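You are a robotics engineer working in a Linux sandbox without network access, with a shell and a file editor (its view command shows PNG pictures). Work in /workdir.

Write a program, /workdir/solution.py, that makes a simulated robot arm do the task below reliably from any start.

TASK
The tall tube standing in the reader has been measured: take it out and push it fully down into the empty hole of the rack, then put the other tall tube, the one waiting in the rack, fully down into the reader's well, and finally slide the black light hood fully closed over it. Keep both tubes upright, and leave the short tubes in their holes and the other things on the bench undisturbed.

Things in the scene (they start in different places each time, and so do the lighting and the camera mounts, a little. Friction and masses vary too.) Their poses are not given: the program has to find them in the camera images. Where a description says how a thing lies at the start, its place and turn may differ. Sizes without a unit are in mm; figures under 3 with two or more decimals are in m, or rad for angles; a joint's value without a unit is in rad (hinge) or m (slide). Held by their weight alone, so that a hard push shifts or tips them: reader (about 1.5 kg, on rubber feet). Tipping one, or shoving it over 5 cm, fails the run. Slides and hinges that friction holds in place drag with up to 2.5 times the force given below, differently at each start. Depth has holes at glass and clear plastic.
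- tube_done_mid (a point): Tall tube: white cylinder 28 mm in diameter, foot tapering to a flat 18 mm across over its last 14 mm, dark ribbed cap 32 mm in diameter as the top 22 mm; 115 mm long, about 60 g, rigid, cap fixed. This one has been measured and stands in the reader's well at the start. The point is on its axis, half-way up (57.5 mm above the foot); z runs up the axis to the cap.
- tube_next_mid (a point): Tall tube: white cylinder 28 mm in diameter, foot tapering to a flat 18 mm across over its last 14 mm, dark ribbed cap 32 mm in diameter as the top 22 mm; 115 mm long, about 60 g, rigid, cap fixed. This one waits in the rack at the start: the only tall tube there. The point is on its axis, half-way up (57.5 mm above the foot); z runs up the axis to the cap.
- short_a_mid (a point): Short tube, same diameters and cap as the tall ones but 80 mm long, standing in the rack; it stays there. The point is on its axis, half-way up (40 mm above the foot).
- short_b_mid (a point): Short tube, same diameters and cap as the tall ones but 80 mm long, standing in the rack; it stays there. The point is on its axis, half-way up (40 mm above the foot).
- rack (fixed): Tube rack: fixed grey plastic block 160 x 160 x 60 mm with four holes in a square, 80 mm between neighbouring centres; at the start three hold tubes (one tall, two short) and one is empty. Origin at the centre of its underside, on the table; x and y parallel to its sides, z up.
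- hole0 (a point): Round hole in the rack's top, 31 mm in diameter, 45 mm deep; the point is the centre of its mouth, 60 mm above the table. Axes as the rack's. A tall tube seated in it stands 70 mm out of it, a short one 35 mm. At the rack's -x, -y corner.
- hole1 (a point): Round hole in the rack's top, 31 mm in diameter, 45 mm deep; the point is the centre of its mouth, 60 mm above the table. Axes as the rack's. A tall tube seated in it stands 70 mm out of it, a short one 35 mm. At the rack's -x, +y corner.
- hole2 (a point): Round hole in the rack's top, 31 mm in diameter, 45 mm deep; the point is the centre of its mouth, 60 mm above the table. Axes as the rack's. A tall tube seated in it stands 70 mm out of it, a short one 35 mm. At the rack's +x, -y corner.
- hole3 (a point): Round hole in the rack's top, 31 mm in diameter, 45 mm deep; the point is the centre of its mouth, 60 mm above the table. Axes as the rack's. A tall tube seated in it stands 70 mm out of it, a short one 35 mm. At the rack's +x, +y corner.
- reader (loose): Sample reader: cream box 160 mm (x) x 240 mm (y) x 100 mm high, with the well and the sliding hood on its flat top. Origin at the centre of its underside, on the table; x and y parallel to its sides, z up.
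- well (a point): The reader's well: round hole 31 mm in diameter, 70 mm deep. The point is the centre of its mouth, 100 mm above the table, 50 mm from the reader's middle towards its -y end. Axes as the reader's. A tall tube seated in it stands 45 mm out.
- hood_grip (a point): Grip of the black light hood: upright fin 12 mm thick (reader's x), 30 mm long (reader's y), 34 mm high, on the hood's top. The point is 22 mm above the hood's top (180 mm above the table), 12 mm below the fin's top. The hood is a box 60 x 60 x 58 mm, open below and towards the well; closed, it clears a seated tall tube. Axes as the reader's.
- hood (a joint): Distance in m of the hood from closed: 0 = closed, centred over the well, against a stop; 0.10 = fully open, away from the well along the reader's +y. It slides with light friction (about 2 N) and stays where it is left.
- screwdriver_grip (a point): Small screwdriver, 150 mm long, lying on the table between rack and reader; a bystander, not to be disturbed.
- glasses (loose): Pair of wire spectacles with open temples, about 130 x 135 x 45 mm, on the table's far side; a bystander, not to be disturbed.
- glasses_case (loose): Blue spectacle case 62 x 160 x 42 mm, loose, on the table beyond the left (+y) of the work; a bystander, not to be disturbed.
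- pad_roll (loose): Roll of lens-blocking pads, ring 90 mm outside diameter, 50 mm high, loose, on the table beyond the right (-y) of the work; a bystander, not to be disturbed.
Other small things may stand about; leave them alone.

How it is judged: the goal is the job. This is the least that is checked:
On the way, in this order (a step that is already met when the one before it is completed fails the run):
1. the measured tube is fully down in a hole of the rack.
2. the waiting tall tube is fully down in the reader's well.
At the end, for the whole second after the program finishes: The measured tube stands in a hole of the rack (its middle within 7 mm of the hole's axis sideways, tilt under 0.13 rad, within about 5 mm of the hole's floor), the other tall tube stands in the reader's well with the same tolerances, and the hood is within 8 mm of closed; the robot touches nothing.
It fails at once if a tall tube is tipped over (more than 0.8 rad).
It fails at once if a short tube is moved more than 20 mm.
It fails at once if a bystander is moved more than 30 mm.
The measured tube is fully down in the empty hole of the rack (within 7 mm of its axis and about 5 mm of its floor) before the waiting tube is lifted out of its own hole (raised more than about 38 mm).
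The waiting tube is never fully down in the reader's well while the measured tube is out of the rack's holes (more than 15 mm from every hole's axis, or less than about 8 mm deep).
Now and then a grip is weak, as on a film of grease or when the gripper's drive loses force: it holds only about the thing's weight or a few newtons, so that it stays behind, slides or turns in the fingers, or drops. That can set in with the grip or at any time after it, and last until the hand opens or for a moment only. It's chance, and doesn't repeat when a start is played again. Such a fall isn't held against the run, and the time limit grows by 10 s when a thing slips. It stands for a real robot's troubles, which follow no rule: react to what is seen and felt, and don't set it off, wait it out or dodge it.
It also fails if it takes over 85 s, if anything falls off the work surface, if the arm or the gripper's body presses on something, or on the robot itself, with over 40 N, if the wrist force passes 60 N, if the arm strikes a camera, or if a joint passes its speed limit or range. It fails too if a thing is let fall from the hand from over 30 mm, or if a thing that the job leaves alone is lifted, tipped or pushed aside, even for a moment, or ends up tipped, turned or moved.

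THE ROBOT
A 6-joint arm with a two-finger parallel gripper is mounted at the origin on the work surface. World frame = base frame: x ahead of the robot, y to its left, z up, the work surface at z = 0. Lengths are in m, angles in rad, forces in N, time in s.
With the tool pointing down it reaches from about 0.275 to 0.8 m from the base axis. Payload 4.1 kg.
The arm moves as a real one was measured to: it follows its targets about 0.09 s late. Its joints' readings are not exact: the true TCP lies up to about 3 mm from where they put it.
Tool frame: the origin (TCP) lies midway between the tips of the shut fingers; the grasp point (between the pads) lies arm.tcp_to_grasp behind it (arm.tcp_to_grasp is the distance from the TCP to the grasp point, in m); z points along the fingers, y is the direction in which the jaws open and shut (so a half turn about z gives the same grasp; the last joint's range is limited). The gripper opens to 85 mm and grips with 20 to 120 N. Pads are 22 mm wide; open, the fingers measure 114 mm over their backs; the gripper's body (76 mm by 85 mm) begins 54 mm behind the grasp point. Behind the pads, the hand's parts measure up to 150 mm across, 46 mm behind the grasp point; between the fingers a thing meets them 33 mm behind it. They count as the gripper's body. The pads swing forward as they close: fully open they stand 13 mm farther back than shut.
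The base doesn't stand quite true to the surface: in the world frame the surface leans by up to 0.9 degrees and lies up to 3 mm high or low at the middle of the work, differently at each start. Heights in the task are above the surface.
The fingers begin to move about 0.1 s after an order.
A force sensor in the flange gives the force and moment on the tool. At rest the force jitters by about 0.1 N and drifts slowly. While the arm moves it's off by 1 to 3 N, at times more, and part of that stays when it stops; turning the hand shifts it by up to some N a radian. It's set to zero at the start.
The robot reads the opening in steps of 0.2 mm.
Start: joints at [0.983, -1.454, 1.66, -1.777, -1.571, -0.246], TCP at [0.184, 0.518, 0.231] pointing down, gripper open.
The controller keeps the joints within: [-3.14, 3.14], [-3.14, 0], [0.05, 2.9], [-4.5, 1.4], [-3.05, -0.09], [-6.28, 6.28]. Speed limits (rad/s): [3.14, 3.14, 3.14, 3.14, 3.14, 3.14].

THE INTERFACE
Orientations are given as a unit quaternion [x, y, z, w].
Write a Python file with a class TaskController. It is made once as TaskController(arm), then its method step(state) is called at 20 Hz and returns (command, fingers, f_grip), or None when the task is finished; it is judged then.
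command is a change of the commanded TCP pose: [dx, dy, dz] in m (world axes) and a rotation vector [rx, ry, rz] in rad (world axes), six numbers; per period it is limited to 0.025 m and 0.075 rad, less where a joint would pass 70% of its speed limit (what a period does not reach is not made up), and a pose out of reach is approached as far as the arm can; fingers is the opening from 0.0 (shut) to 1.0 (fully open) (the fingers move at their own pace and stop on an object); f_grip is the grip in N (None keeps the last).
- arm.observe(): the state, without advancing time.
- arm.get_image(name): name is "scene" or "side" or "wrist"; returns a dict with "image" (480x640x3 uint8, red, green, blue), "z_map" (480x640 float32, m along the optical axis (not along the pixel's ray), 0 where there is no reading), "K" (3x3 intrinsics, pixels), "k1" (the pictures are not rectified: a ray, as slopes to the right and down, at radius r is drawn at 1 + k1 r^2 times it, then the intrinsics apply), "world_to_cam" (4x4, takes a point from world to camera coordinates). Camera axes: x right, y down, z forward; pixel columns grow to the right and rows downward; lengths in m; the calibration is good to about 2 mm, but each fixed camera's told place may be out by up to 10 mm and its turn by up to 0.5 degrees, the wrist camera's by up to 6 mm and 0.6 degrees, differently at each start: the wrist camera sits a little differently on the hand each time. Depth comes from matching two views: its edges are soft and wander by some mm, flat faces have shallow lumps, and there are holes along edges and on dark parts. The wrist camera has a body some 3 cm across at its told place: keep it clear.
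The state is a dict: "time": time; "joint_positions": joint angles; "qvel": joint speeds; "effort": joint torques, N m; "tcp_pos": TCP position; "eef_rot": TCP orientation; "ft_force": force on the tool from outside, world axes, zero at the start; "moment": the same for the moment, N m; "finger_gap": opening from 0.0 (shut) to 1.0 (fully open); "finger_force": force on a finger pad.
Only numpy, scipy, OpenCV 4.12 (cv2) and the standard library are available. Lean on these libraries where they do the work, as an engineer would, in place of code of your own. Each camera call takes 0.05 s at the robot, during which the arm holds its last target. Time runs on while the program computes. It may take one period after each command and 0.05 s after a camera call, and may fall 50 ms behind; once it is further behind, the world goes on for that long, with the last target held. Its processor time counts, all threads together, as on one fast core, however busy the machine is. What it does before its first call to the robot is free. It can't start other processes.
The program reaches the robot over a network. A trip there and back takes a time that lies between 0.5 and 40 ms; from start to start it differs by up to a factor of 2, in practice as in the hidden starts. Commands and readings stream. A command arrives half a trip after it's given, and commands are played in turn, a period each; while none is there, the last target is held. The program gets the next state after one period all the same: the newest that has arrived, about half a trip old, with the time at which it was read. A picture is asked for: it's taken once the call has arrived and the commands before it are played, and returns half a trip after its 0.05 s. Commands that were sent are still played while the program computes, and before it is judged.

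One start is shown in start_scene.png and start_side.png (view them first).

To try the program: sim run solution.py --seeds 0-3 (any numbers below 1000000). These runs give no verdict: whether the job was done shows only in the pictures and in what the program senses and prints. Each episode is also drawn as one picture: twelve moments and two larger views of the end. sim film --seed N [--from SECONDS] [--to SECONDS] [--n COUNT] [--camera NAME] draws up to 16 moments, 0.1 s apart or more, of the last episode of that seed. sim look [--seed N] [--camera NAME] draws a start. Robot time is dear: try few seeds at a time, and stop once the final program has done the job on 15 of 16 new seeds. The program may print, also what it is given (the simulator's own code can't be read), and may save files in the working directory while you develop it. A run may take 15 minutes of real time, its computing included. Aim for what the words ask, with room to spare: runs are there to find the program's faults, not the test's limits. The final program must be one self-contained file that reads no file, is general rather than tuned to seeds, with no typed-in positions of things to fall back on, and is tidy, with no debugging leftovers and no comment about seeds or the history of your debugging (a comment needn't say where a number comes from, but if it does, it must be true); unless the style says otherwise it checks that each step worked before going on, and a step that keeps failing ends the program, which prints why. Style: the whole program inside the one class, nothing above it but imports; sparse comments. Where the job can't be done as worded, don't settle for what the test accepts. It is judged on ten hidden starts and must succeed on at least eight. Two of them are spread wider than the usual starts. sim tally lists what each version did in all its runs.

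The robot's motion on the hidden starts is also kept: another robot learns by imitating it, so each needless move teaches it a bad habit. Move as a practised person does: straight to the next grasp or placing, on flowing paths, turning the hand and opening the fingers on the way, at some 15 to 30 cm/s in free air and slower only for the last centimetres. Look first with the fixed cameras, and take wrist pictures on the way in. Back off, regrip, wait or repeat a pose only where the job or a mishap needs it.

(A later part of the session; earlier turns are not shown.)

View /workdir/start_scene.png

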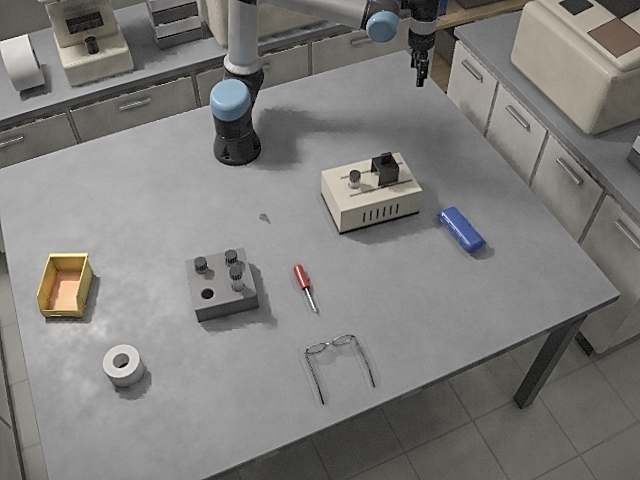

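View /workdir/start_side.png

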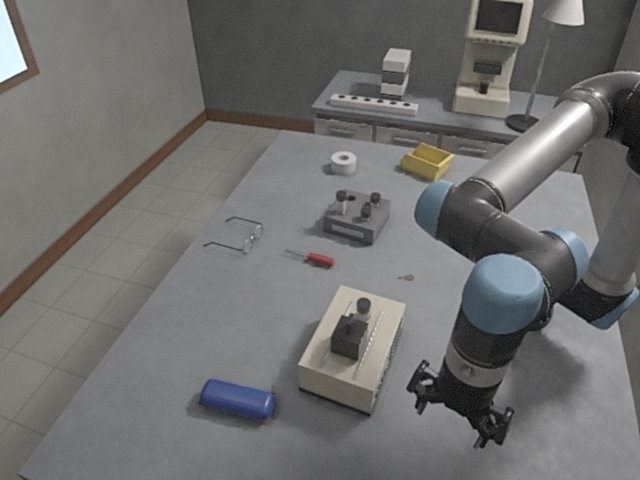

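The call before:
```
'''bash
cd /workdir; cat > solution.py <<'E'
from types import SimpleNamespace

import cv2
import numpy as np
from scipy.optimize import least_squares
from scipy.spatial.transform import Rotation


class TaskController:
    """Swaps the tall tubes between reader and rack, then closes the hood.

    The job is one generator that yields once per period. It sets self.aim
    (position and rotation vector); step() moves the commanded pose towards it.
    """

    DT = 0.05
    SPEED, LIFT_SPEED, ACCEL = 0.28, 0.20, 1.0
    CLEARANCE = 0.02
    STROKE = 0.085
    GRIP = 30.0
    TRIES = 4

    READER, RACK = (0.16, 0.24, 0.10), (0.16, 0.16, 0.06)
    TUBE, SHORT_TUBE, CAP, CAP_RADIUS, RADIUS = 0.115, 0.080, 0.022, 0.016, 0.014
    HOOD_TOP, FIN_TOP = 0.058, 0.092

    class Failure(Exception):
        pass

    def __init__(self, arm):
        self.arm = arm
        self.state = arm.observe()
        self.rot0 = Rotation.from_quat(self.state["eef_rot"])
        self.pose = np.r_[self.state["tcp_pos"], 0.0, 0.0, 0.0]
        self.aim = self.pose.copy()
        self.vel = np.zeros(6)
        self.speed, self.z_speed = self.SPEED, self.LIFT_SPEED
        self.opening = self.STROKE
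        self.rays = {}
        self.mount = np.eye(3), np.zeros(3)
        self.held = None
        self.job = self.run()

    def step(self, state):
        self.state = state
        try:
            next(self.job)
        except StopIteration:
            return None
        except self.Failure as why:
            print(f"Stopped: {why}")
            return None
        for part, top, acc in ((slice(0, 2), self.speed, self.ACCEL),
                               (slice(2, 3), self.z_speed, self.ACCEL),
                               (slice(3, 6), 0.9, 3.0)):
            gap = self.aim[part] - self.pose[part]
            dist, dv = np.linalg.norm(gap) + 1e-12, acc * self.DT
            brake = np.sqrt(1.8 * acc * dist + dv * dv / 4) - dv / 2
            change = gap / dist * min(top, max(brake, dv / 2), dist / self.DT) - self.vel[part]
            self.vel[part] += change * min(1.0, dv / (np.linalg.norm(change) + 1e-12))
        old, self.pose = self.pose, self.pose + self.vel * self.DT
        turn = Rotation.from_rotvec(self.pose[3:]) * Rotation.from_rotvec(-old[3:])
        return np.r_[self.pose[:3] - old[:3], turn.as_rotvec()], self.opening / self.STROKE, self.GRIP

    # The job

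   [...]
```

```text
seed 0: ran (16.22 s, 0.06 s of it while the program computed)
  peaks (forces smoothed over 0.04 s; joint_speed as a share of its limit): {'wrist_N': 25.72, 'joint_speed': 0.21}
  printed:
    mount [ 2.407  -3.9841  2.5216 -7.8235  2.3005  3.6226] 1.0
    survey 0.65974176 0.6785983 [0.0067 0.0315 0.0381 0.07  ] 62 -0.04397607291099586
    box (0.16, 0.24, 0.1) [ 7.5 -1.  -3.1] [-0.2 -1.   0.3] [-2.3  8.1  4.1] 513 479 84.0
    box (0.16, 0.16, 0.06) [10.6 -3.7 76.9] [-0.2  0.  -1.3] [-0.9  5.   0.7] 271 260 53.0
    insert 0.0017800447130507935 [-3.6319 -0.1735 17.6792] [0. 0. 0.]
    box (0.16, 0.16, 0.06) [ 0.  -1.6 -1.1] [-0.1  0.1 -2.5] [-0.3  2.3 -0.3] 407 385 101.0
    box (0.16, 0.24, 0.1) [-0.2 -0.3  0.2] [ 0.1 -0.5 -0.9] [-0.3  0.6 -0. ] 425 398 78.0
    insert 0.001740625394170442 [-2.1974 -0.3159 11.4353] [0. 0. 0.]
    box (0.16, 0.24, 0.1) [0.2 0.1 0.7] [-0.  -0.3  0.8] [ 0.2 -1.2 -0.1] 466 440 85.0
    fin [0.025  0.0524]
    slide -0.001521554117854061 6.419107266183482 2.9007539307351093 [-0.  0.  0.]
    box (0.16, 0.24, 0.1) [-0.1 -1.8 -0.6] [-0.  -0.8 -0.7] [-0.4  0.2  0.1] 426 412 78.0
    fin [-0.0616 -0.0344]
    hood 0.0020216875253552813
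    Done: tubes swapped and hood closed.
    log 0
seed 0 drawn, picture: /workdir/pics/film_11_0.png
1 run
0.00 [185.9 516.2 228.8] [-1.6  2.0  2.5] [0.0 0.0 0.0] 85.1 0 travel 594ms
0.23 [189.0 512.3 223.8] [-4.6  5.8  7.4] [-0.8  0.5  0.3] 85.1 0 travel 
0.28 [193.7 506.5 216.3] [-8.5 10.8 13.8] [-0.6 -0.2  1.2] 85.1 0 travel 
0.33 [199.9 498.6 206.3] [-12.7  16.2  20.6] [-1.8  1.9  1.8] 80.6 0 travel 
0.38 [207.7 488.9 196.3] [-16.9  21.5  25.0] [-2.8  1.7  2.8] 74.0 0 travel 
0.43 [216.5 477.9 188.4] [-20.5  26.1  24.8] [-1.8  0.7  1.9] 67.0 0 travel 
0.48 [225.2 467.0 182.7] [-22.6  28.7  21.0] [-0.9  0.9  0.3] 60.1 0 travel 
0.53 [234.0 456.1 179.2] [-23.5  29.6  15.4] [-1.5  2.0 -3.2] 54.3 0 travel 
0.58 [242.7 445.1 178.0] [-23.8  29.8   9.3] [-3.4  0.8 -2.2] 53.9 0 travel 
0.63 [251.5 434.2 178.0] [-23.9  29.8   4.2] [-1.6  1.8 -2.1] 53.9 0 travel 
0.68 [260.2 423.3 178.0] [-23.9  29.8   1.3] [-2.9  1.1 -0.6] 53.9 0 travel 
0.73 [268.9 412.3 178.0] [-23.9  29.8   0.2] [-2.2 -0.3 -0.7] 53.9 0 travel 
0.78 [277.7 401.4 178.0] [-23.8  29.9   0.0] [-2.5  0.7  0.2] 53.9 0 travel 
0.83 [286.4 390.5 178.0] [-23.7  29.9  -0.0] [-2.6 -0.3  0.3] 53.9 0 travel 
0.88 [295.2 379.5 178.0] [-23.7  30.0   0.0] [-2.0 -0.3 -0.8] 53.9 0 travel 
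0.93 [303.9 368.6 178.0] [-23.7  30.0   0.0] [-1.2  0.1 -1.8] 53.9 0 travel 
0.98 [312.6 357.7 178.0] [-23.7  30.0   0.0] [-1.8 -0.3 -1.3] 53.9 0 travel 
1.03 [321.4 346.7 178.0] [-23.7  30.0   0.0] [-0.6  1.4  1.1] 53.9 0 travel 
1.08 [330.1 335.8 178.0] [-23.7  30.0   0.0] [-1.1  1.8  0.4] 53.9 0 travel 
1.13 [338.9 324.8 178.0] [-23.7  30.0   0.0] [-0.1  1.4 -0.4] 53.9 0 travel 
1.18 [347.6 313.9 178.0] [-23.7  30.0   0.0] [-0.4 -0.1 -0.0] 53.9 0 travel 
1.23 [356.4 303.0 178.0] [-23.7  30.0   0.0] [-0.9  0.9 -0.5] 53.9 0 travel 
1.28 [365.1 292.0 178.0] [-23.7  30.0   0.1] [-2.1  0.6  0.3] 53.9 0 travel 
1.33 [373.8 281.1 178.0] [-23.7  30.0   0.1] [-2.4  0.9 -0.6] 53.9 0 travel 
1.38 [382.6 270.2 178.0] [-23.7  30.0   0.0] [-0.1  2.3  0.1] 53.9 0 travel 
1.43 [391.3 259.2 178.0] [-23.7  30.0   0.0] [-0.4 -0.8 -0.5] 53.9 0 travel 
1.48 [399.0 249.6 178.0] [-22.7  28.7   0.0] [-0.5  1.0  0.7] 53.9 0 travel 
1.53 [406.9 241.5 180.5] [-21.9  26.0  -2.5] [-1.6  1.0 -0.7] 53.9 0 travel 88ms
1.65 [413.3 234.9 182.1] [-15.0  15.7  -4.1] [-1.7  2.7 -0.3] 53.9 0 travel 
1.70 [418.1 229.9 181.2] [-15.6  16.0  -2.1] [-1.7  1.1 -0.6] 53.9 0 travel 
1.75 [421.3 226.3 177.8] [-12.7  13.5   3.0] [-0.4  0.9 -0.1] 53.9 0 descend 
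1.80 [423.1 224.3 171.9] [-8.7  9.7  9.4] [-0.7  0.1  0.9] 53.9 0 descend 
1.85 [423.4 224.1 163.5] [-4.6  5.4 16.2] [ 0.7 -0.4  1.0] 53.9 0 descend 
1.90 [423.4 224.1 154.5] [-1.7  2.1 21.1] [ 0.6 -0.7  1.7] 53.9 0 descend 
1.95 [423.4 224.2 146.6] [-0.2  0.5 22.6] [ 1.3 -0.1  0.8] 53.9 0 descend 
2.00 [423.4 224.3 139.7] [ 0.2 -0.0 21.3] [-0.4 -0.3  0.7] 53.9 0 descend 
2.05 [423.4 224.3 133.7] [ 0.1 -0.2 18.9] [0.8 0.1 0.0] 53.9 0 descend 
2.10 [423.4 224.4 127.7] [ 0.0 -0.2 17.3] [-0.8  0.1  0.6] 53.9 0 descend 
2.15 [423.4 224.4 122.6] [-0.0 -0.2 15.7] [-1.2  0.9 -0.4] 53.9 0 descend 
2.20 [423.4 224.5 119.6] [-0.0 -0.1 12.5] [-1.8 -0.0  0.2] 53.9 0 descend 
2.25 [423.4 224.5 119.0] [-0.1 -0.1  7.5] [-0.4  0.2  0.3] 53.9 0 close_on 
2.30 [423.4 224.5 119.0] [-0.2 -0.1  3.2] [-0.7  1.1 -0.3] 53.9 0 close_on 
2.35 [423.4 224.5 119.0] [-0.2 -0.1  1.0] [-0.3 -0.1 -0.6] 53.9 0 close_on 
2.40 [423.4 224.5 119.0] [-0.2 -0.0  0.1] [-0.6  0.4 -0.5] 49.4 0 close_on 
2.45 [423.4 224.5 119.0] [-0.1 -0.0 -0.0] [-0.7  0.5 -0.1] 42.0 0 close_on 
2.50 [423.4 224.5 119.0] [-0.0 -0.0 -0.0] [-0.7  0.1  0.4] 34.7 0 close_on 
2.55 [423.4 224.5 121.5] [ 0.1  0.0 -2.4] [-1.1  0.3  1.6] 31.0 30 pick 
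2.60 [423.4 224.5 126.5] [-0.0  0.0 -7.4] [-0.7  0.1 -0.7] 31.0 30 pick 
2.65 [423.4 224.5 134.0] [ -0.2   0.0 -13.8] [-0.1  0.1 -2.0] 31.0 30 pick 
2.70 [423.4 224.4 144.0] [ -0.3   0.0 -20.7] [-0.6  0.8 -3.2] 31.0 30 pick 
2.75 [423.4 224.3 154.0] [ -0.3   0.1 -25.1] [-0.2  1.1 -3.4] 31.0 30 pick 
2.80 [423.4 224.2 164.0] [ -0.2   0.1 -27.0] [ 0.4  0.1 -3.1] 31.0 30 pick 
2.85 [423.4 224.1 174.0] [ -0.1   0.2 -27.5] [-0.2 -0.9 -0.6] 31.0 30 pick 
2.90 [423.4 224.1 184.0] [  0.0   0.2 -27.5] [ 0.2 -0.7 -0.7] 31.0 30 pick 
2.95 [423.4 224.0 194.0] [  0.1   0.2 -27.4] [ 0.0  0.3 -0.5] 31.0 30 pick 
3.00 [424.2 221.5 201.5] [ -0.8   2.6 -24.9] [-1.3 -1.9 -0.6] 31.0 30 travel 30ms
3.12 [425.9 216.8 206.5] [ -2.1   7.3 -13.2] [-0.2  0.9 -1.8] 31.0 30 travel 
3.17 [428.5 209.6 209.1] [ -4.8  13.1 -11.8] [-1.8  1.5 -2.7] 31.0 30 travel 
3.22 [431.9 200.1 209.4] [-7.0 19.5 -6.9] [-1.4  0.8  0.5] 31.0 30 travel 
3.27 [436.2 188.3 209.4] [-9.2 25.9 -2.8] [-0.8  1.9  1.1] 31.0 30 travel 
3.32 [441.0 175.1 209.4] [-11.1  31.4  -0.7] [-0.3  0.2 -0.1] 31.0 30 travel 
3.37 [445.7 162.0 209.4] [-12.2  34.5  -0.1] [-1.3  0.3 -0.5] 31.0 30 travel 
3.42 [450.5 148.8 209.4] [-12.7  35.7   0.0] [-2.3  0.6  0.2] 31.0 30 travel 
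3.47 [455.2 135.6 209.4] [-12.9  36.0   0.0] [-1.0  0.8 -0.8] 31.0 30 travel 
3.52 [460.0 122.5 209.4] [-12.9  36.1  -0.0] [-0.0  1.3 -1.8] 31.0 30 travel 
3.57 [464.8 109.3 209.4] [-12.9  36.1  -0.0] [-0.6 -1.2 -0.8] 31.0 30 travel 
3.62 [469.5  96.1 209.4] [-12.9  36.1  -0.0] [-1.4  0.2 -2.1] 31.0 30 travel 
3.67 [474.3  83.0 206.9] [-12.9  36.1   2.5] [-1.3  0.4 -1.1] 31.0 30 travel 
3.72 [479.0  69.8 201.9] [-12.8  36.1   7.4] [-1.4  0.1 -0.2] 31.0 30 travel 
3.77 [483.8  56.6 194.4] [-12.7  36.1  13.8] [-0.5 -0.2  1.2] 31.0 30 travel 
3.82 [488.6  43.5 184.4] [-12.6  36.1  20.6] [1.1 0.6 0.8] 31.0 30 travel 
3.87 [493.3  30.3 176.3] [-12.6  36.1  23.0] [0.3 0.9 0.3] 31.0 30 travel 
3.92 [498.1  17.1 170.4] [-12.5  36.0  21.0] [-0.1  0.7 -1.7] 31.0 30 travel 
3.97 [502.8   4.0 166.7] [-12.8  36.1  15.9] [-1.1  0.4 -2.1] 31.0 30 travel 
4.02 [507.3  -8.3 165.3] [-12.6  35.2  10.0] [-1.4  1.9 -0.8] 31.0 30 travel 
4.07 [510.9 -18.4 165.3] [-11.7  32.2   4.6] [-0.5 -0.5  0.1] 31.0 30 travel 
4.12 [516.1 -26.6 166.0] [-12.3  27.7   0.8] [ 0.4 -1.6 -1.5] 31.0 30 travel 81ms
4.23 [520.5 -32.3 166.0] [-10.1  14.9  -0.9] [-1.5  0.5 -0.7] 31.0 30 travel 
4.28 [523.6 -36.1 166.0] [-10.4  14.1  -0.6] [-1.5  1.0 -0.9] 31.0 30 travel 
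4.33 [525.3 -38.3 163.5] [-8.0 10.4  2.4] [-1.1 -0.2 -0.5] 31.0 30 insert 
4.38 [525.6 -38.6 158.5] [-4.5  5.8  7.4] [-1.4  0.1 -0.2] 31.0 30 insert 
4.43 [525.6 -38.6 153.3] [-1.8  2.3 11.5] [-0.6 -0.2  0.7] 31.0 30 insert 
4.48 [525.6 -38.6 149.3] [-0.4  0.6 12.3] [-0.4  0.3  0.0] 31.0 30 insert 
4.53 [525.6 -38.6 146.4] [-0.0  0.0 10.6] [-0.1  0.9 -1.0] 31.0 30 insert 
4.58 [525.6 -38.5 143.9] [-0.0 -0.1  8.5] [-0.2  0.0 -1.0] 31.0 30 insert 
4.63 [525.6 -38.5 141.4] [-0.1 -0.0  7.3] [-0.2  0.5 -0.8] 31.0 30 insert 
4.68 [525.5 -38.5 138.9] [-0.1 -0.0  6.9] [-1.1 -0.9  0.2] 31.0 30 insert 
4.73 [525.5 -38.5 136.4] [-0.1 -0.0  6.8] [-0.2 -0.3  0.1] 31.0 30 insert 
4.78 [525.5 -38.5 133.9] [-0.0 -0.0  6.8] [-1.0 -0.2 -0.7] 31.0 30 insert 
4.83 [525.5 -38.5 128.9] [-0.0 -0.0  9.3] [-0.5  0.0 -0.5] 31.0 30 insert 
4.88 [525.5 -38.5 122.9] [ 0.0 -0.0 12.7] [-0.5 -0.2  0.7] 31.0 30 insert 
4.93 [525.5 -38.4 117.0] [ 0.1 -0.1 14.9] [0.1 0.3 0.9] 31.0 30 insert 
4.98 [525.5 -38.4 112.3] [ 0.2 -0.2 14.7] [ 0.5 -0.7  0.8] 31.0 30 insert 
5.03 [525.5 -38.4 108.7] [ 0.1 -0.2 12.6] [ 0.1 -1.0 -0.7] 31.0 30 insert 
5.08 [525.5 -38.4 106.4] [ 0.0 -0.1  9.7] [-0.5 -0.8 -1.5] 31.0 30 insert 
5.13 [525.5 -38.3 105.4] [-0.1 -0.1  6.2] [-1.5 -1.3 -1.8] 31.0 30 insert 
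5.18 [525.5 -38.3 104.7] [-0.1 -0.1  3.8] [-0.6 -1.9 -1.1] 31.0 30 insert 
5.23 [525.5 -38.3 103.9] [-0.1 -0.1  2.5] [-0.1 -1.5 -0.3] 31.0 30 insert 
5.28 [525.5 -38.3 103.2] [-0.1 -0.1  2.1] [-0.0 -1.2 -0.5] 31.0 30 insert 
5.33 [525.5 -38.3 102.4] [-0.0 -0.1  2.0] [-0.5 -1.0 -0.3] 31.0 30 insert 
5.38 [525.5 -38.3 101.7] [-0.0 -0.1  2.0] [-0.2 -0.6  0.1] 31.0 30 insert 
5.43 [525.5 -38.3 100.9] [ 0.0 -0.1  2.0] [-0.4 -1.0 -0.3] 31.0 30 insert 
5.48 [525.5 -38.3 100.2] [ 0.0 -0.1  2.1] [-0.5 -1.2 -0.0] 31.0 30 insert 
5.53 [525.5 -38.3  99.4] [ 0.0 -0.1  2.1] [-1.0 -1.1  2.8] 31.0 30 insert 
5.58 [525.5 -38.3  99.4] [ 0.3 -0.3  1.8] [-4.5 -0.2 17.6] 31.0 31 release 
5.63 [525.5 -38.3  99.4] [ 0.6 -0.3  1.7] [-7.3  0.8 26.7] 31.0 32 release 
5.68 [525.5 -38.3  99.4] [ 0.8 -0.4  1.6] [-5.9  0.4 26.7] 31.0 32 release 
5.73 [525.5 -38.3  99.4] [ 0.5 -0.2  1.0] [-0.1 -0.2  1.1] 35.7 0 release 
5.78 [525.5 -38.3 101.9] [ 0.1 -0.0 -2.2] [-0.6 -0.1  0.3] 42.9 0 release 
5.83 [525.5 -38.3 106.9] [-0.1  0.0 -7.4] [-0.6  0.3 -0.6] 50.2 0 release 
5.88 [525.5 -38.4 114.4] [ -0.2   0.1 -13.8] [-0.4 -0.4 -0.5] 53.9 0 release 
5.93 [525.5 -38.4 124.4] [ -0.3   0.1 -20.6] [ 0.4  0.7 -1.1] 53.9 0 release 
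5.98 [525.5 -38.4 134.4] [ -0.3   0.2 -25.0] [-0.0  0.7 -1.0] 53.9 0 release 
6.03 [525.5 -38.4 141.9] [ -0.2   0.1 -24.5] [-0.2  0.1 -0.9] 53.9 0 travel 34ms
6.14 [525.9 -40.9 147.1] [  0.1   2.3 -13.8] [-0.7  0.3  0.0] 53.9 0 travel 
6.19 [526.6 -45.9 150.1] [ -1.1   7.3 -12.5] [-1.1  0.1 -1.0] 53.9 0 travel 
6.24 [527.7 -53.3 150.7] [-2.0 13.6 -7.7] [-1.7  1.6  0.3] 53.9 0 travel 
6.29 [529.2 -63.2 150.7] [-2.8 20.2 -3.3] [-1.8  0.7  1.4] 53.9 0 travel 
6.34 [531.1 -75.5 150.7] [-3.8 27.0 -0.8] [-1.3  1.5  1.0] 53.9 0 travel 
6.39 [532.9 -88.0 150.7] [-4.4 31.4 -0.1] [-1.0  1.5 -0.1] 53.9 0 travel 
6.44 [534.5 -98.5 150.4] [-4.5 31.5  0.4] [-1.5  1.4 -0.9] 53.9 0 travel 75ms
6.56 [ 535.7 -106.9  150.4] [-3.0 20.1  0.3] [-2.1  0.7 -0.4] 53.9 0 travel 
6.61 [ 536.7 -113.0  150.4] [-3.0 20.4  0.1] [-1.2  1.5 -0.4] 53.9 0 travel 
6.66 [ 537.3 -117.2  147.9] [-2.4 16.6  2.6] [1.0 0.3 0.0] 53.9 0 descend 
6.71 [ 537.6 -119.2  142.9] [-1.6 11.2  7.5] [ 0.5 -0.4  1.4] 53.9 0 descend 
6.76 [ 537.6 -119.1  135.4] [-0.7  5.5 13.8] [-0.8 -0.9  1.6] 53.9 0 descend 
6.81 [ 537.6 -119.1  127.6] [-0.1  1.9 18.4] [-0.2 -1.6  1.3] 53.9 0 descend 
6.86 [ 537.6 -119.0  120.7] [ 0.2  0.2 19.7] [-0.2 -0.6  2.2] 53.9 0 descend 
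6.91 [ 537.6 -119.0  114.7] [ 0.2 -0.2 18.5] [-1.5  0.6  1.1] 53.9 0 descend 
6.96 [ 537.5 -118.9  108.7] [ 0.1 -0.2 17.2] [-1.2 -0.2  0.3] 53.9 0 descend 
7.01 [ 537.5 -118.9  103.7] [ 0.0 -0.2 15.6] [-0.7 -0.3  0.7] 53.9 0 descend 
7.06 [ 537.5 -118.9  100.9] [ 0.0 -0.1 12.2] [-0.9  0.1  0.7] 53.9 0 descend 
7.11 [ 537.5 -118.8  100.4] [-0.0 -0.0  7.2] [-0.9  0.9  0.1] 53.9 0 close_on 
7.16 [ 537.5 -118.8  100.4] [-0.1  0.0  3.1] [-0.1  1.1  0.6] 53.9 0 close_on 
7.21 [ 537.5 -118.8  100.4] [-0.2  0.1  0.9] [-0.8  0.4 -0.3] 53.9 0 close_on 
7.26 [ 537.5 -118.8  100.4] [-0.2  0.1  0.1] [-0.6  0.3 -0.4] 49.4 0 close_on 
7.31 [ 537.5 -118.8  100.4] [-0.1  0.0 -0.1] [-0.1  0.1 -0.1] 42.0 0 close_on 
7.36 [ 537.5 -118.8  100.4] [-0.0  0.0 -0.1] [-0.2 -0.0 -0.1] 34.7 0 close_on 
7.41 [ 537.5 -118.8  102.9] [ 0.1 -0.0 -2.4] [-0.6  0.2  1.4] 31.0 30 pick 
7.46 [ 537.5 -118.9  107.9] [-0.0  0.0 -7.4] [-0.5  0.3 -0.7] 31.0 30 pick 
7.51 [ 537.5 -118.9  115.4] [ -0.2   0.1 -13.9] [-0.7  0.8 -2.0] 31.0 30 pick 
7.56 [ 537.5 -118.9  125.4] [ -0.3   0.2 -20.7] [-0.1  0.6 -2.4] 31.0 30 pick 
7.61 [ 537.6 -119.0  135.4] [ -0.3   0.3 -25.1] [-0.8  0.3 -3.1] 31.0 30 pick 
7.66 [ 537.6 -119.1  145.4] [ -0.3   0.3 -27.1] [-1.2 -0.1 -2.0] 31.0 30 pick 
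7.71 [ 537.6 -119.2  155.4] [ -0.2   0.2 -27.5] [-1.0  1.2 -1.3] 31.0 30 pick 
7.76 [ 537.6 -119.2  165.4] [ -0.0   0.1 -27.5] [-1.0  0.9 -0.2] 31.0 30 travel 36ms
7.88 [ 537.6 -119.2  175.4] [  0.4  -0.2 -20.6] [-0.1  0.9 -1.5] 31.0 30 travel 
7.92 [ 537.6 -119.2  185.4] [ -0.2   0.1 -25.6] [-1.1  1.6 -2.0] 31.0 30 travel 
7.97 [ 537.6 -119.2  195.4] [ -0.2   0.1 -27.2] [-1.4 -0.1 -2.0] 31.0 30 travel 
8.03 [ 537.6 -119.2  205.4] [ -0.0   0.0 -27.5] [-0.7  0.3 -2.3] 31.0 30 travel 
8.07 [ 536.8 -116.8  215.4] [  0.8  -2.4 -27.4] [-0.4  1.6 -1.4] 31.0 30 travel 
8.12 [ 535.2 -112.0  223.8] [  2.4  -7.0 -25.8] [-1.3 -0.2 -0.4] 31.0 30 travel 
8.18 [ 532.9 -104.9  230.0] [  4.4 -13.1 -22.0] [-1.1 -0.2 -0.3] 31.0 30 travel 
8.22 [529.7 -95.4 234.0] [  6.6 -19.5 -16.8] [-0.6 -0.9  1.0] 31.0 30 travel 
8.28 [525.8 -83.6 235.7] [  8.8 -26.0 -10.9] [ 0.5 -1.4  0.2] 31.0 30 travel 
8.32 [521.3 -70.3 235.7] [ 10.7 -31.6  -5.3] [ 0.1 -3.8  1.3] 31.0 30 travel 
8.38 [516.9 -57.0 235.7] [ 11.8 -34.7  -1.9] [-0.7 -2.7  0.2] 31.0 30 travel 
8.43 [512.5 -43.7 235.7] [ 12.2 -36.0  -0.4] [-0.3 -1.4  0.8] 31.0 30 travel 
8.47 [508.1 -30.4 235.7] [ 12.3 -36.3  -0.0] [-1.7 -0.9  0.4] 31.0 30 travel 
8.53 [503.6 -17.2 235.7] [ 12.2 -36.3  -0.0] [-0.9  1.3 -1.4] 31.0 30 travel 
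8.57 [499.2  -3.9 235.7] [ 12.2 -36.2  -0.0] [-0.2 -0.9 -2.1] 31.0 30 travel 
8.62 [494.8   9.4 235.7] [ 12.2 -36.2   0.0] [-0.4 -2.4 -1.7] 31.0 30 travel 
8.68 [490.4  22.7 233.2] [ 12.2 -36.2   2.5] [ 0.1 -1.4 -1.6] 31.0 30 travel 
8.72 [486.0  36.0 228.2] [ 12.2 -36.2   7.4] [ 0.9 -0.1  1.2] 31.0 30 travel 
8.78 [481.5  49.3 220.7] [ 12.4 -36.2  13.8] [ 2.3 -0.5  0.6] 31.0 30 travel 
8.82 [477.1  62.5 214.7] [ 12.5 -36.2  16.6] [-0.5  0.2 -1.3] 31.0 30 travel 
8.88 [472.7  75.8 210.9] [ 12.5 -36.2  14.9] [-1.0 -0.4 -1.7] 31.0 30 travel 
8.93 [468.3  89.1 209.4] [ 12.3 -36.2  10.0] [-1.7 -0.6 -0.1] 31.0 30 travel 
8.97 [463.8 102.4 209.4] [ 12.1 -36.2   4.8] [-0.6 -1.8 -0.1] 31.0 30 travel 
9.03 [459.4 115.7 209.4] [ 12.0 -36.2   1.6] [-0.5 -0.8 -0.1] 31.0 30 travel 
9.07 [455.0 129.0 209.4] [ 12.0 -36.2   0.3] [-0.8 -1.1 -0.4] 31.0 30 travel 
9.12 [450.6 142.2 209.4] [ 12.1 -36.2  -0.0] [-0.0 -0.5  0.5] 31.0 30 travel 
9.18 [446.2 155.5 209.4] [ 12.2 -36.2   0.0] [-0.5 -0.6 -0.5] 31.0 30 travel 
9.22 [441.7 168.8 209.4] [ 12.2 -36.2  -0.0] [-1.2 -0.7 -2.0] 31.0 30 travel 
9.28 [437.3 182.1 209.4] [ 12.2 -36.2  -0.0] [-0.2 -0.3  0.1] 31.0 30 travel 
9.32 [433.2 194.3 209.4] [ 11.9 -35.2  -0.0] [ 0.4 -0.1 -0.8] 31.0 30 travel 
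9.38 [429.9 204.4 209.4] [ 10.8 -32.1  -0.0] [-0.7 -0.1 -0.0] 31.0 30 travel 
9.43 [427.1 212.4 209.4] [  9.4 -27.3   0.0] [-0.6  1.2  1.3] 31.0 30 travel 86ms
9.53 [425.1 218.2 209.4] [  5.3 -15.2   0.0] [ 0.3 -0.9 -1.0] 31.0 30 travel 
9.58 [423.7 221.9 206.9] [  4.9 -13.9   2.5] [ 0.1 -0.7 -0.5] 31.0 30 insert 
9.63 [423.2 223.5 201.9] [ 3.5 -9.7  7.4] [ 0.4 -0.0  0.4] 31.0 30 insert 
9.68 [423.2 223.5 196.6] [ 1.9 -4.8 11.6] [-0.2  0.5  1.0] 31.0 30 insert 
9.73 [423.2 223.6 192.4] [ 0.8 -1.8 12.6] [-0.7  0.9  0.3] 31.0 30 insert 
9.78 [423.2 223.6 189.4] [ 0.3 -0.5 11.0] [-0.8  0.5 -0.3] 31.0 30 insert 
9.83 [423.2 223.6 186.9] [-0.0 -0.1  8.8] [-0.5  0.5 -0.4] 31.0 30 insert 
9.88 [423.2 223.7 184.4] [-0.1 -0.1  7.5] [-1.0 -0.3 -0.8] 31.0 30 insert 
9.93 [423.2 223.7 181.9] [-0.1 -0.1  6.9] [-1.4  0.6 -0.8] 31.0 30 insert 
9.98 [423.2 223.7 179.4] [-0.1 -0.1  6.8] [-1.3  0.7 -0.8] 31.0 30 insert 
10.03 [423.2 223.7 176.9] [-0.0 -0.1  6.8] [-0.4  1.4 -1.1] 31.0 30 insert 
10.08 [423.2 223.7 171.9] [-0.0 -0.1  9.3] [-0.2  0.9 -0.2] 31.0 30 insert 
10.13 [423.2 223.8 165.9] [ 0.0 -0.1 12.7] [ 0.1  0.4 -0.5] 31.0 30 insert 
10.18 [423.2 223.8 159.9] [ 0.1 -0.1 15.1] [-0.7  0.8  0.4] 31.0 30 insert 
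10.23 [423.2 223.9 153.9] [ 0.2 -0.1 16.1] [-1.7  1.1  0.5] 31.0 30 insert 
10.28 [423.2 224.0 147.9] [ 0.1 -0.1 16.4] [-1.0 -0.1 -0.2] 31.0 30 insert 
10.33 [423.2 224.0 141.9] [ 0.0 -0.1 16.4] [-0.0 -0.1 -0.9] 31.0 30 insert 
10.38 [423.2 224.1 135.9] [ 0.0 -0.1 16.4] [-0.8  0.1 -0.7] 31.0 30 insert 
10.43 [423.2 224.1 130.9] [ 0.0 -0.1 15.3] [-0.1  0.3 -0.2] 31.0 30 insert 
10.48 [423.2 224.2 127.1] [ 0.0 -0.1 13.1] [ 0.1  0.0 -0.1] 31.0 30 insert 
10.53 [423.2 224.2 124.5] [-0.1 -0.1 10.2] [-0.0 -0.2 -0.2] 31.0 30 insert 
10.58 [423.2 224.2 123.2] [-0.1 -0.1  6.9] [-0.6 -0.1 -0.3] 31.0 30 insert 
10.63 [423.2 224.2 122.5] [-0.2 -0.1  4.2] [ 0.2 -0.9 -0.6] 31.0 30 insert 
10.68 [423.2 224.2 121.7] [-0.2 -0.1  2.7] [0.0 0.2 0.1] 31.0 30 insert 
10.73 [423.2 224.2 121.0] [-0.1 -0.1  2.1] [-0.5 -0.1 -0.6] 31.0 30 insert 
10.78 [423.2 224.3 120.2] [-0.1 -0.0  2.0] [-1.2 -0.3 -0.0] 31.0 30 insert 
10.83 [423.2 224.3 119.5] [-0.1 -0.0  2.0] [-0.9 -0.1 -0.1] 31.0 30 insert 
10.88 [423.2 224.3 118.7] [-0.0 -0.0  2.0] [-0.7  0.2  0.4] 31.0 30 insert 
10.93 [423.2 224.3 118.0] [-0.0 -0.0  2.0] [-0.4 -0.2 -0.6] 31.0 30 insert 
10.98 [423.2 224.3 117.2] [-0.0 -0.0  2.0] [-0.2  0.1 -0.4] 31.0 30 insert 
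11.03 [423.2 224.3 117.2] [0.1 0.0 1.4] [-2.4 -0.2 11.6] 31.0 31 release 
11.08 [423.2 224.3 117.2] [0.4 0.2 1.2] [-4.6  0.0 19.7] 31.0 32 release 
11.13 [423.2 224.3 117.2] [0.6 0.3 1.2] [-5.6 -0.1 21.7] 31.0 32 release 
11.18 [423.2 224.3 117.2] [0.3 0.1 0.7] [-1.0  0.2 -0.5] 35.7 0 release 
11.23 [423.2 224.3 119.7] [ 0.0  0.0 -2.3] [-0.7  0.5 -0.0] 42.9 0 release 
11.28 [423.2 224.3 124.7] [-0.1  0.0 -7.4] [-0.8 -0.1 -0.6] 50.2 0 release 
11.33 [423.2 224.2 132.2] [ -0.2   0.0 -13.8] [-1.2 -0.0 -1.4] 53.9 0 release 
11.38 [423.2 224.1 142.2] [ -0.2   0.1 -20.6] [-0.9 -0.2 -1.7] 53.9 0 release 
11.43 [423.2 224.1 152.2] [ -0.3   0.1 -25.0] [-0.3 -0.3 -3.2] 53.9 0 release 
11.48 [423.2 224.1 162.2] [ -0.2   0.1 -26.9] [-0.7  0.3 -2.6] 53.9 0 travel 38ms
11.60 [423.2 224.1 172.2] [  0.4   0.1 -20.7] [-0.9  0.2 -1.1] 53.9 0 travel 
11.65 [423.2 224.1 182.2] [ -0.2  -0.0 -25.6] [-0.2 -0.0 -1.2] 53.9 0 travel 
11.70 [423.2 224.1 192.2] [ -0.2  -0.0 -27.1] [-1.1 -0.8 -0.6] 53.9 0 travel 
11.75 [423.9 226.5 201.4] [ -0.7  -2.4 -26.6] [-0.1 -1.4 -0.3] 53.9 0 travel 
11.80 [425.3 231.3 208.4] [ -2.0  -7.0 -23.6] [-1.0 -0.5  0.3] 53.9 0 travel 
11.85 [427.3 238.5 213.2] [ -3.7 -13.1 -18.7] [-1.6 -2.0  1.2] 53.9 0 travel 
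11.90 [430.1 248.1 215.7] [ -5.4 -19.5 -12.9] [-0.2 -2.0  0.5] 53.9 0 travel 
11.95 [433.6 260.1 216.1] [ -7.3 -26.1  -6.9] [ 0.8 -2.4  0.1] 53.9 0 travel 
12.00 [437.5 273.5 216.1] [ -8.9 -31.7  -2.6] [-0.6 -2.6  0.2] 53.9 0 travel 
12.05 [441.1 285.6 216.1] [ -9.4 -33.7  -0.4] [-1.1 -0.9 -0.7] 53.9 0 travel 
12.10 [443.9 295.3 216.0] [ -8.8 -31.3   0.3] [-0.7 -0.5 -0.8] 53.9 0 travel 96ms
12.21 [446.1 302.5 216.0] [ -5.5 -18.8   0.1] [-1.0 -1.9  0.7] 53.9 0 travel 
12.26 [447.6 307.4 213.5] [ -5.4 -17.6   2.5] [-1.1  0.7 -0.2] 53.9 0 descend 
12.31 [448.4 309.9 208.5] [ -3.9 -12.9   7.5] [-0.3  0.4  0.7] 53.9 0 descend 
12.36 [448.5 310.0 201.0] [-2.0 -6.7 13.9] [0.4 1.7 0.4] 53.9 0 descend 
12.41 [448.1 308.9 193.8] [-0.3 -1.5 17.8] [-1.2  1.9  0.9] 49.4 0 descend 
12.46 [448.1 309.0 187.7] [ 0.3  0.3 18.2] [-1.3  1.7  1.6] 42.0 0 descend 
12.51 [448.1 309.0 181.7] [ 0.2  0.4 17.3] [-1.0  1.9 -0.5] 35.1 0 descend 
12.56 [448.1 309.1 176.0] [ 0.0  0.1 16.3] [-0.7  1.4  0.1] 34.0 0 descend 
12.61 [448.1 309.1 172.5] [-0.0 -0.0 13.7] [-1.1  1.2  0.4] 34.0 0 descend 
12.66 [448.1 309.2 171.3] [-0.0 -0.1  9.0] [-0.2 -0.2  0.3] 34.0 0 close_on 
12.71 [448.1 309.2 171.3] [-0.1 -0.1  4.3] [-0.7 -0.5 -0.3] 34.0 0 close_on 
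12.76 [448.1 309.2 171.3] [-0.2 -0.1  1.3] [-0.8  0.3 -0.1] 34.0 0 close_on 
12.81 [448.1 309.2 171.3] [-0.1 -0.1  0.2] [-0.1  1.0 -0.2] 29.3 0 close_on 
12.86 [448.1 309.2 171.3] [-0.1 -0.0 -0.0] [-0.5  0.1  0.0] 21.9 0 close_on 
12.91 [448.1 309.2 171.3] [-0.0 -0.0 -0.1] [-0.4 -0.0  0.3] 14.6 0 close_on 
12.96 [447.4 306.8 171.3] [0.8 2.4 0.1] [ 0.9 -0.3  0.7] 11.3 34 slide 
13.01 [446.0 302.0 171.2] [2.2 7.0 0.1] [1.9 1.1 0.5] 11.3 34 slide 
13.06 [443.9 294.8 171.2] [ 3.9 13.2  0.1] [ 2.5  3.1 -0.5] 11.3 34 slide 
13.11 [441.9 287.6 171.1] [ 5.1 17.3  0.1] [ 2.4  4.4 -1.2] 11.3 34 slide 
13.16 [439.8 280.4 171.1] [ 5.6 19.2  0.1] [ 2.5  3.4 -0.6] 11.3 34 slide 
13.21 [437.7 273.2 171.0] [ 5.8 19.7  0.1] [ 2.1  2.6 -1.2] 11.3 34 slide 
13.26 [435.6 265.9 171.0] [ 5.8 19.8  0.1] [ 1.3  3.5 -1.7] 11.3 34 slide 
13.31 [433.5 258.7 170.9] [ 5.8 19.8  0.1] [ 1.4  3.0 -2.3] 11.3 34 slide 
13.36 [431.4 251.5 170.9] [ 5.8 19.8  0.1] [ 1.7  3.0 -2.2] 11.3 34 slide 
13.41 [429.6 245.0 170.8] [ 5.5 19.2  0.1] [ 1.2  3.6 -2.0] 11.3 34 slide 
13.46 [428.0 239.6 170.8] [ 5.0 17.5  0.1] [ 0.2  3.6 -0.5] 11.3 34 slide 
13.51 [426.7 235.1 170.7] [ 4.3 15.0  0.1] [-0.2  3.7 -1.7] 11.3 34 slide 
13.56 [425.8 231.8 170.7] [ 3.5 12.2  0.1] [-0.6  2.5 -1.5] 11.3 34 slide 
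13.61 [425.1 229.7 170.7] [2.6 9.2 0.1] [-0.5  2.8 -1.6] 11.3 34 slide 
13.66 [424.9 229.0 170.6] [1.6 5.8 0.1] [-0.6  2.1 -0.9] 11.3 34 slide 
13.71 [424.7 228.2 170.6] [0.9 3.6 0.0] [-1.1  2.0 -0.8] 11.3 34 slide 
13.76 [424.5 227.5 170.6] [0.7 2.5 0.1] [-0.6  2.4 -0.3] 11.3 34 slide 
13.81 [424.3 226.8 170.6] [0.6 2.2 0.1] [-1.3  2.5  0.6] 11.3 34 slide 
13.86 [424.1 226.1 170.6] [0.6 2.2 0.1] [-1.2  2.7  0.6] 11.3 34 slide 
13.91 [423.9 225.4 170.6] [0.6 2.2 0.1] [-1.0  2.7  1.1] 11.3 34 slide 
13.96 [423.7 224.6 170.6] [0.6 2.2 0.1] [-1.9  2.8  1.5] 11.3 34 slide 
14.01 [423.5 223.9 170.6] [0.6 2.2 0.1] [-1.1  3.0  1.1] 11.3 34 slide 
14.06 [423.3 223.2 170.6] [0.5 2.2 0.1] [-0.9  3.4  1.0] 11.3 34 slide 
14.11 [423.0 222.5 170.6] [0.6 2.2 0.1] [-0.2  4.6  0.5] 11.3 34 slide 
14.16 [423.0 222.5 170.6] [0.4 1.7 0.1] [ 1.2  6.4 -0.8] 11.3 34 close_hood 
14.21 [423.0 222.5 170.6] [0.2 1.0 0.1] [ 1.1  5.4 -0.3] 11.3 34 close_hood 
14.26 [423.0 222.5 170.6] [0.1 0.6 0.1] [ 0.8  5.5 -0.9] 11.3 34 close_hood 
14.31 [423.0 222.5 170.6] [-0.0  0.2 -0.0] [-0.8  0.5  0.1] 16.0 0 close_hood 
14.36 [423.1 222.0 173.1] [-0.0  0.5 -2.5] [-0.7  0.4 -0.1] 23.4 0 close_hood 
14.41 [423.1 222.0 178.1] [-0.1  0.5 -7.4] [-0.5  0.7 -0.5] 30.8 0 close_hood 
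14.46 [423.1 222.0 185.6] [ -0.2   0.2 -13.8] [-0.4  0.1 -1.6] 33.8 0 close_hood 
14.51 [423.1 222.0 195.6] [ -0.2   0.0 -20.6] [-0.5  0.5 -0.6] 34.0 0 close_hood 
14.56 [423.1 222.0 205.6] [ -0.2  -0.0 -25.0] [-0.2 -0.1 -1.8] 34.0 0 close_hood 
14.61 [423.1 222.0 215.0] [ -0.2  -0.0 -26.4] [-0.4 -0.4 -0.6] 34.0 0 close_hood 
14.66 [423.1 222.0 222.2] [ -0.0  -0.0 -24.0] [-1.6 -0.1 -0.6] 34.0 0 close_hood 
14.71 [423.1 222.0 227.2] [  0.1   0.0 -19.4] [-0.8  0.0  0.4] 34.0 0 close_hood 
14.76 [423.1 222.0 230.1] [  0.2   0.1 -13.6] [-0.7  0.2  1.0] 34.0 0 close_hood 
14.81 [423.1 222.0 230.6] [ 0.3  0.1 -7.5] [-0.2  0.9  1.8] 34.0 0 close_hood 
14.86 [423.1 222.0 230.6] [ 0.3  0.1 -3.0] [-1.3 -0.3  0.2] 34.0 0  77ms
```

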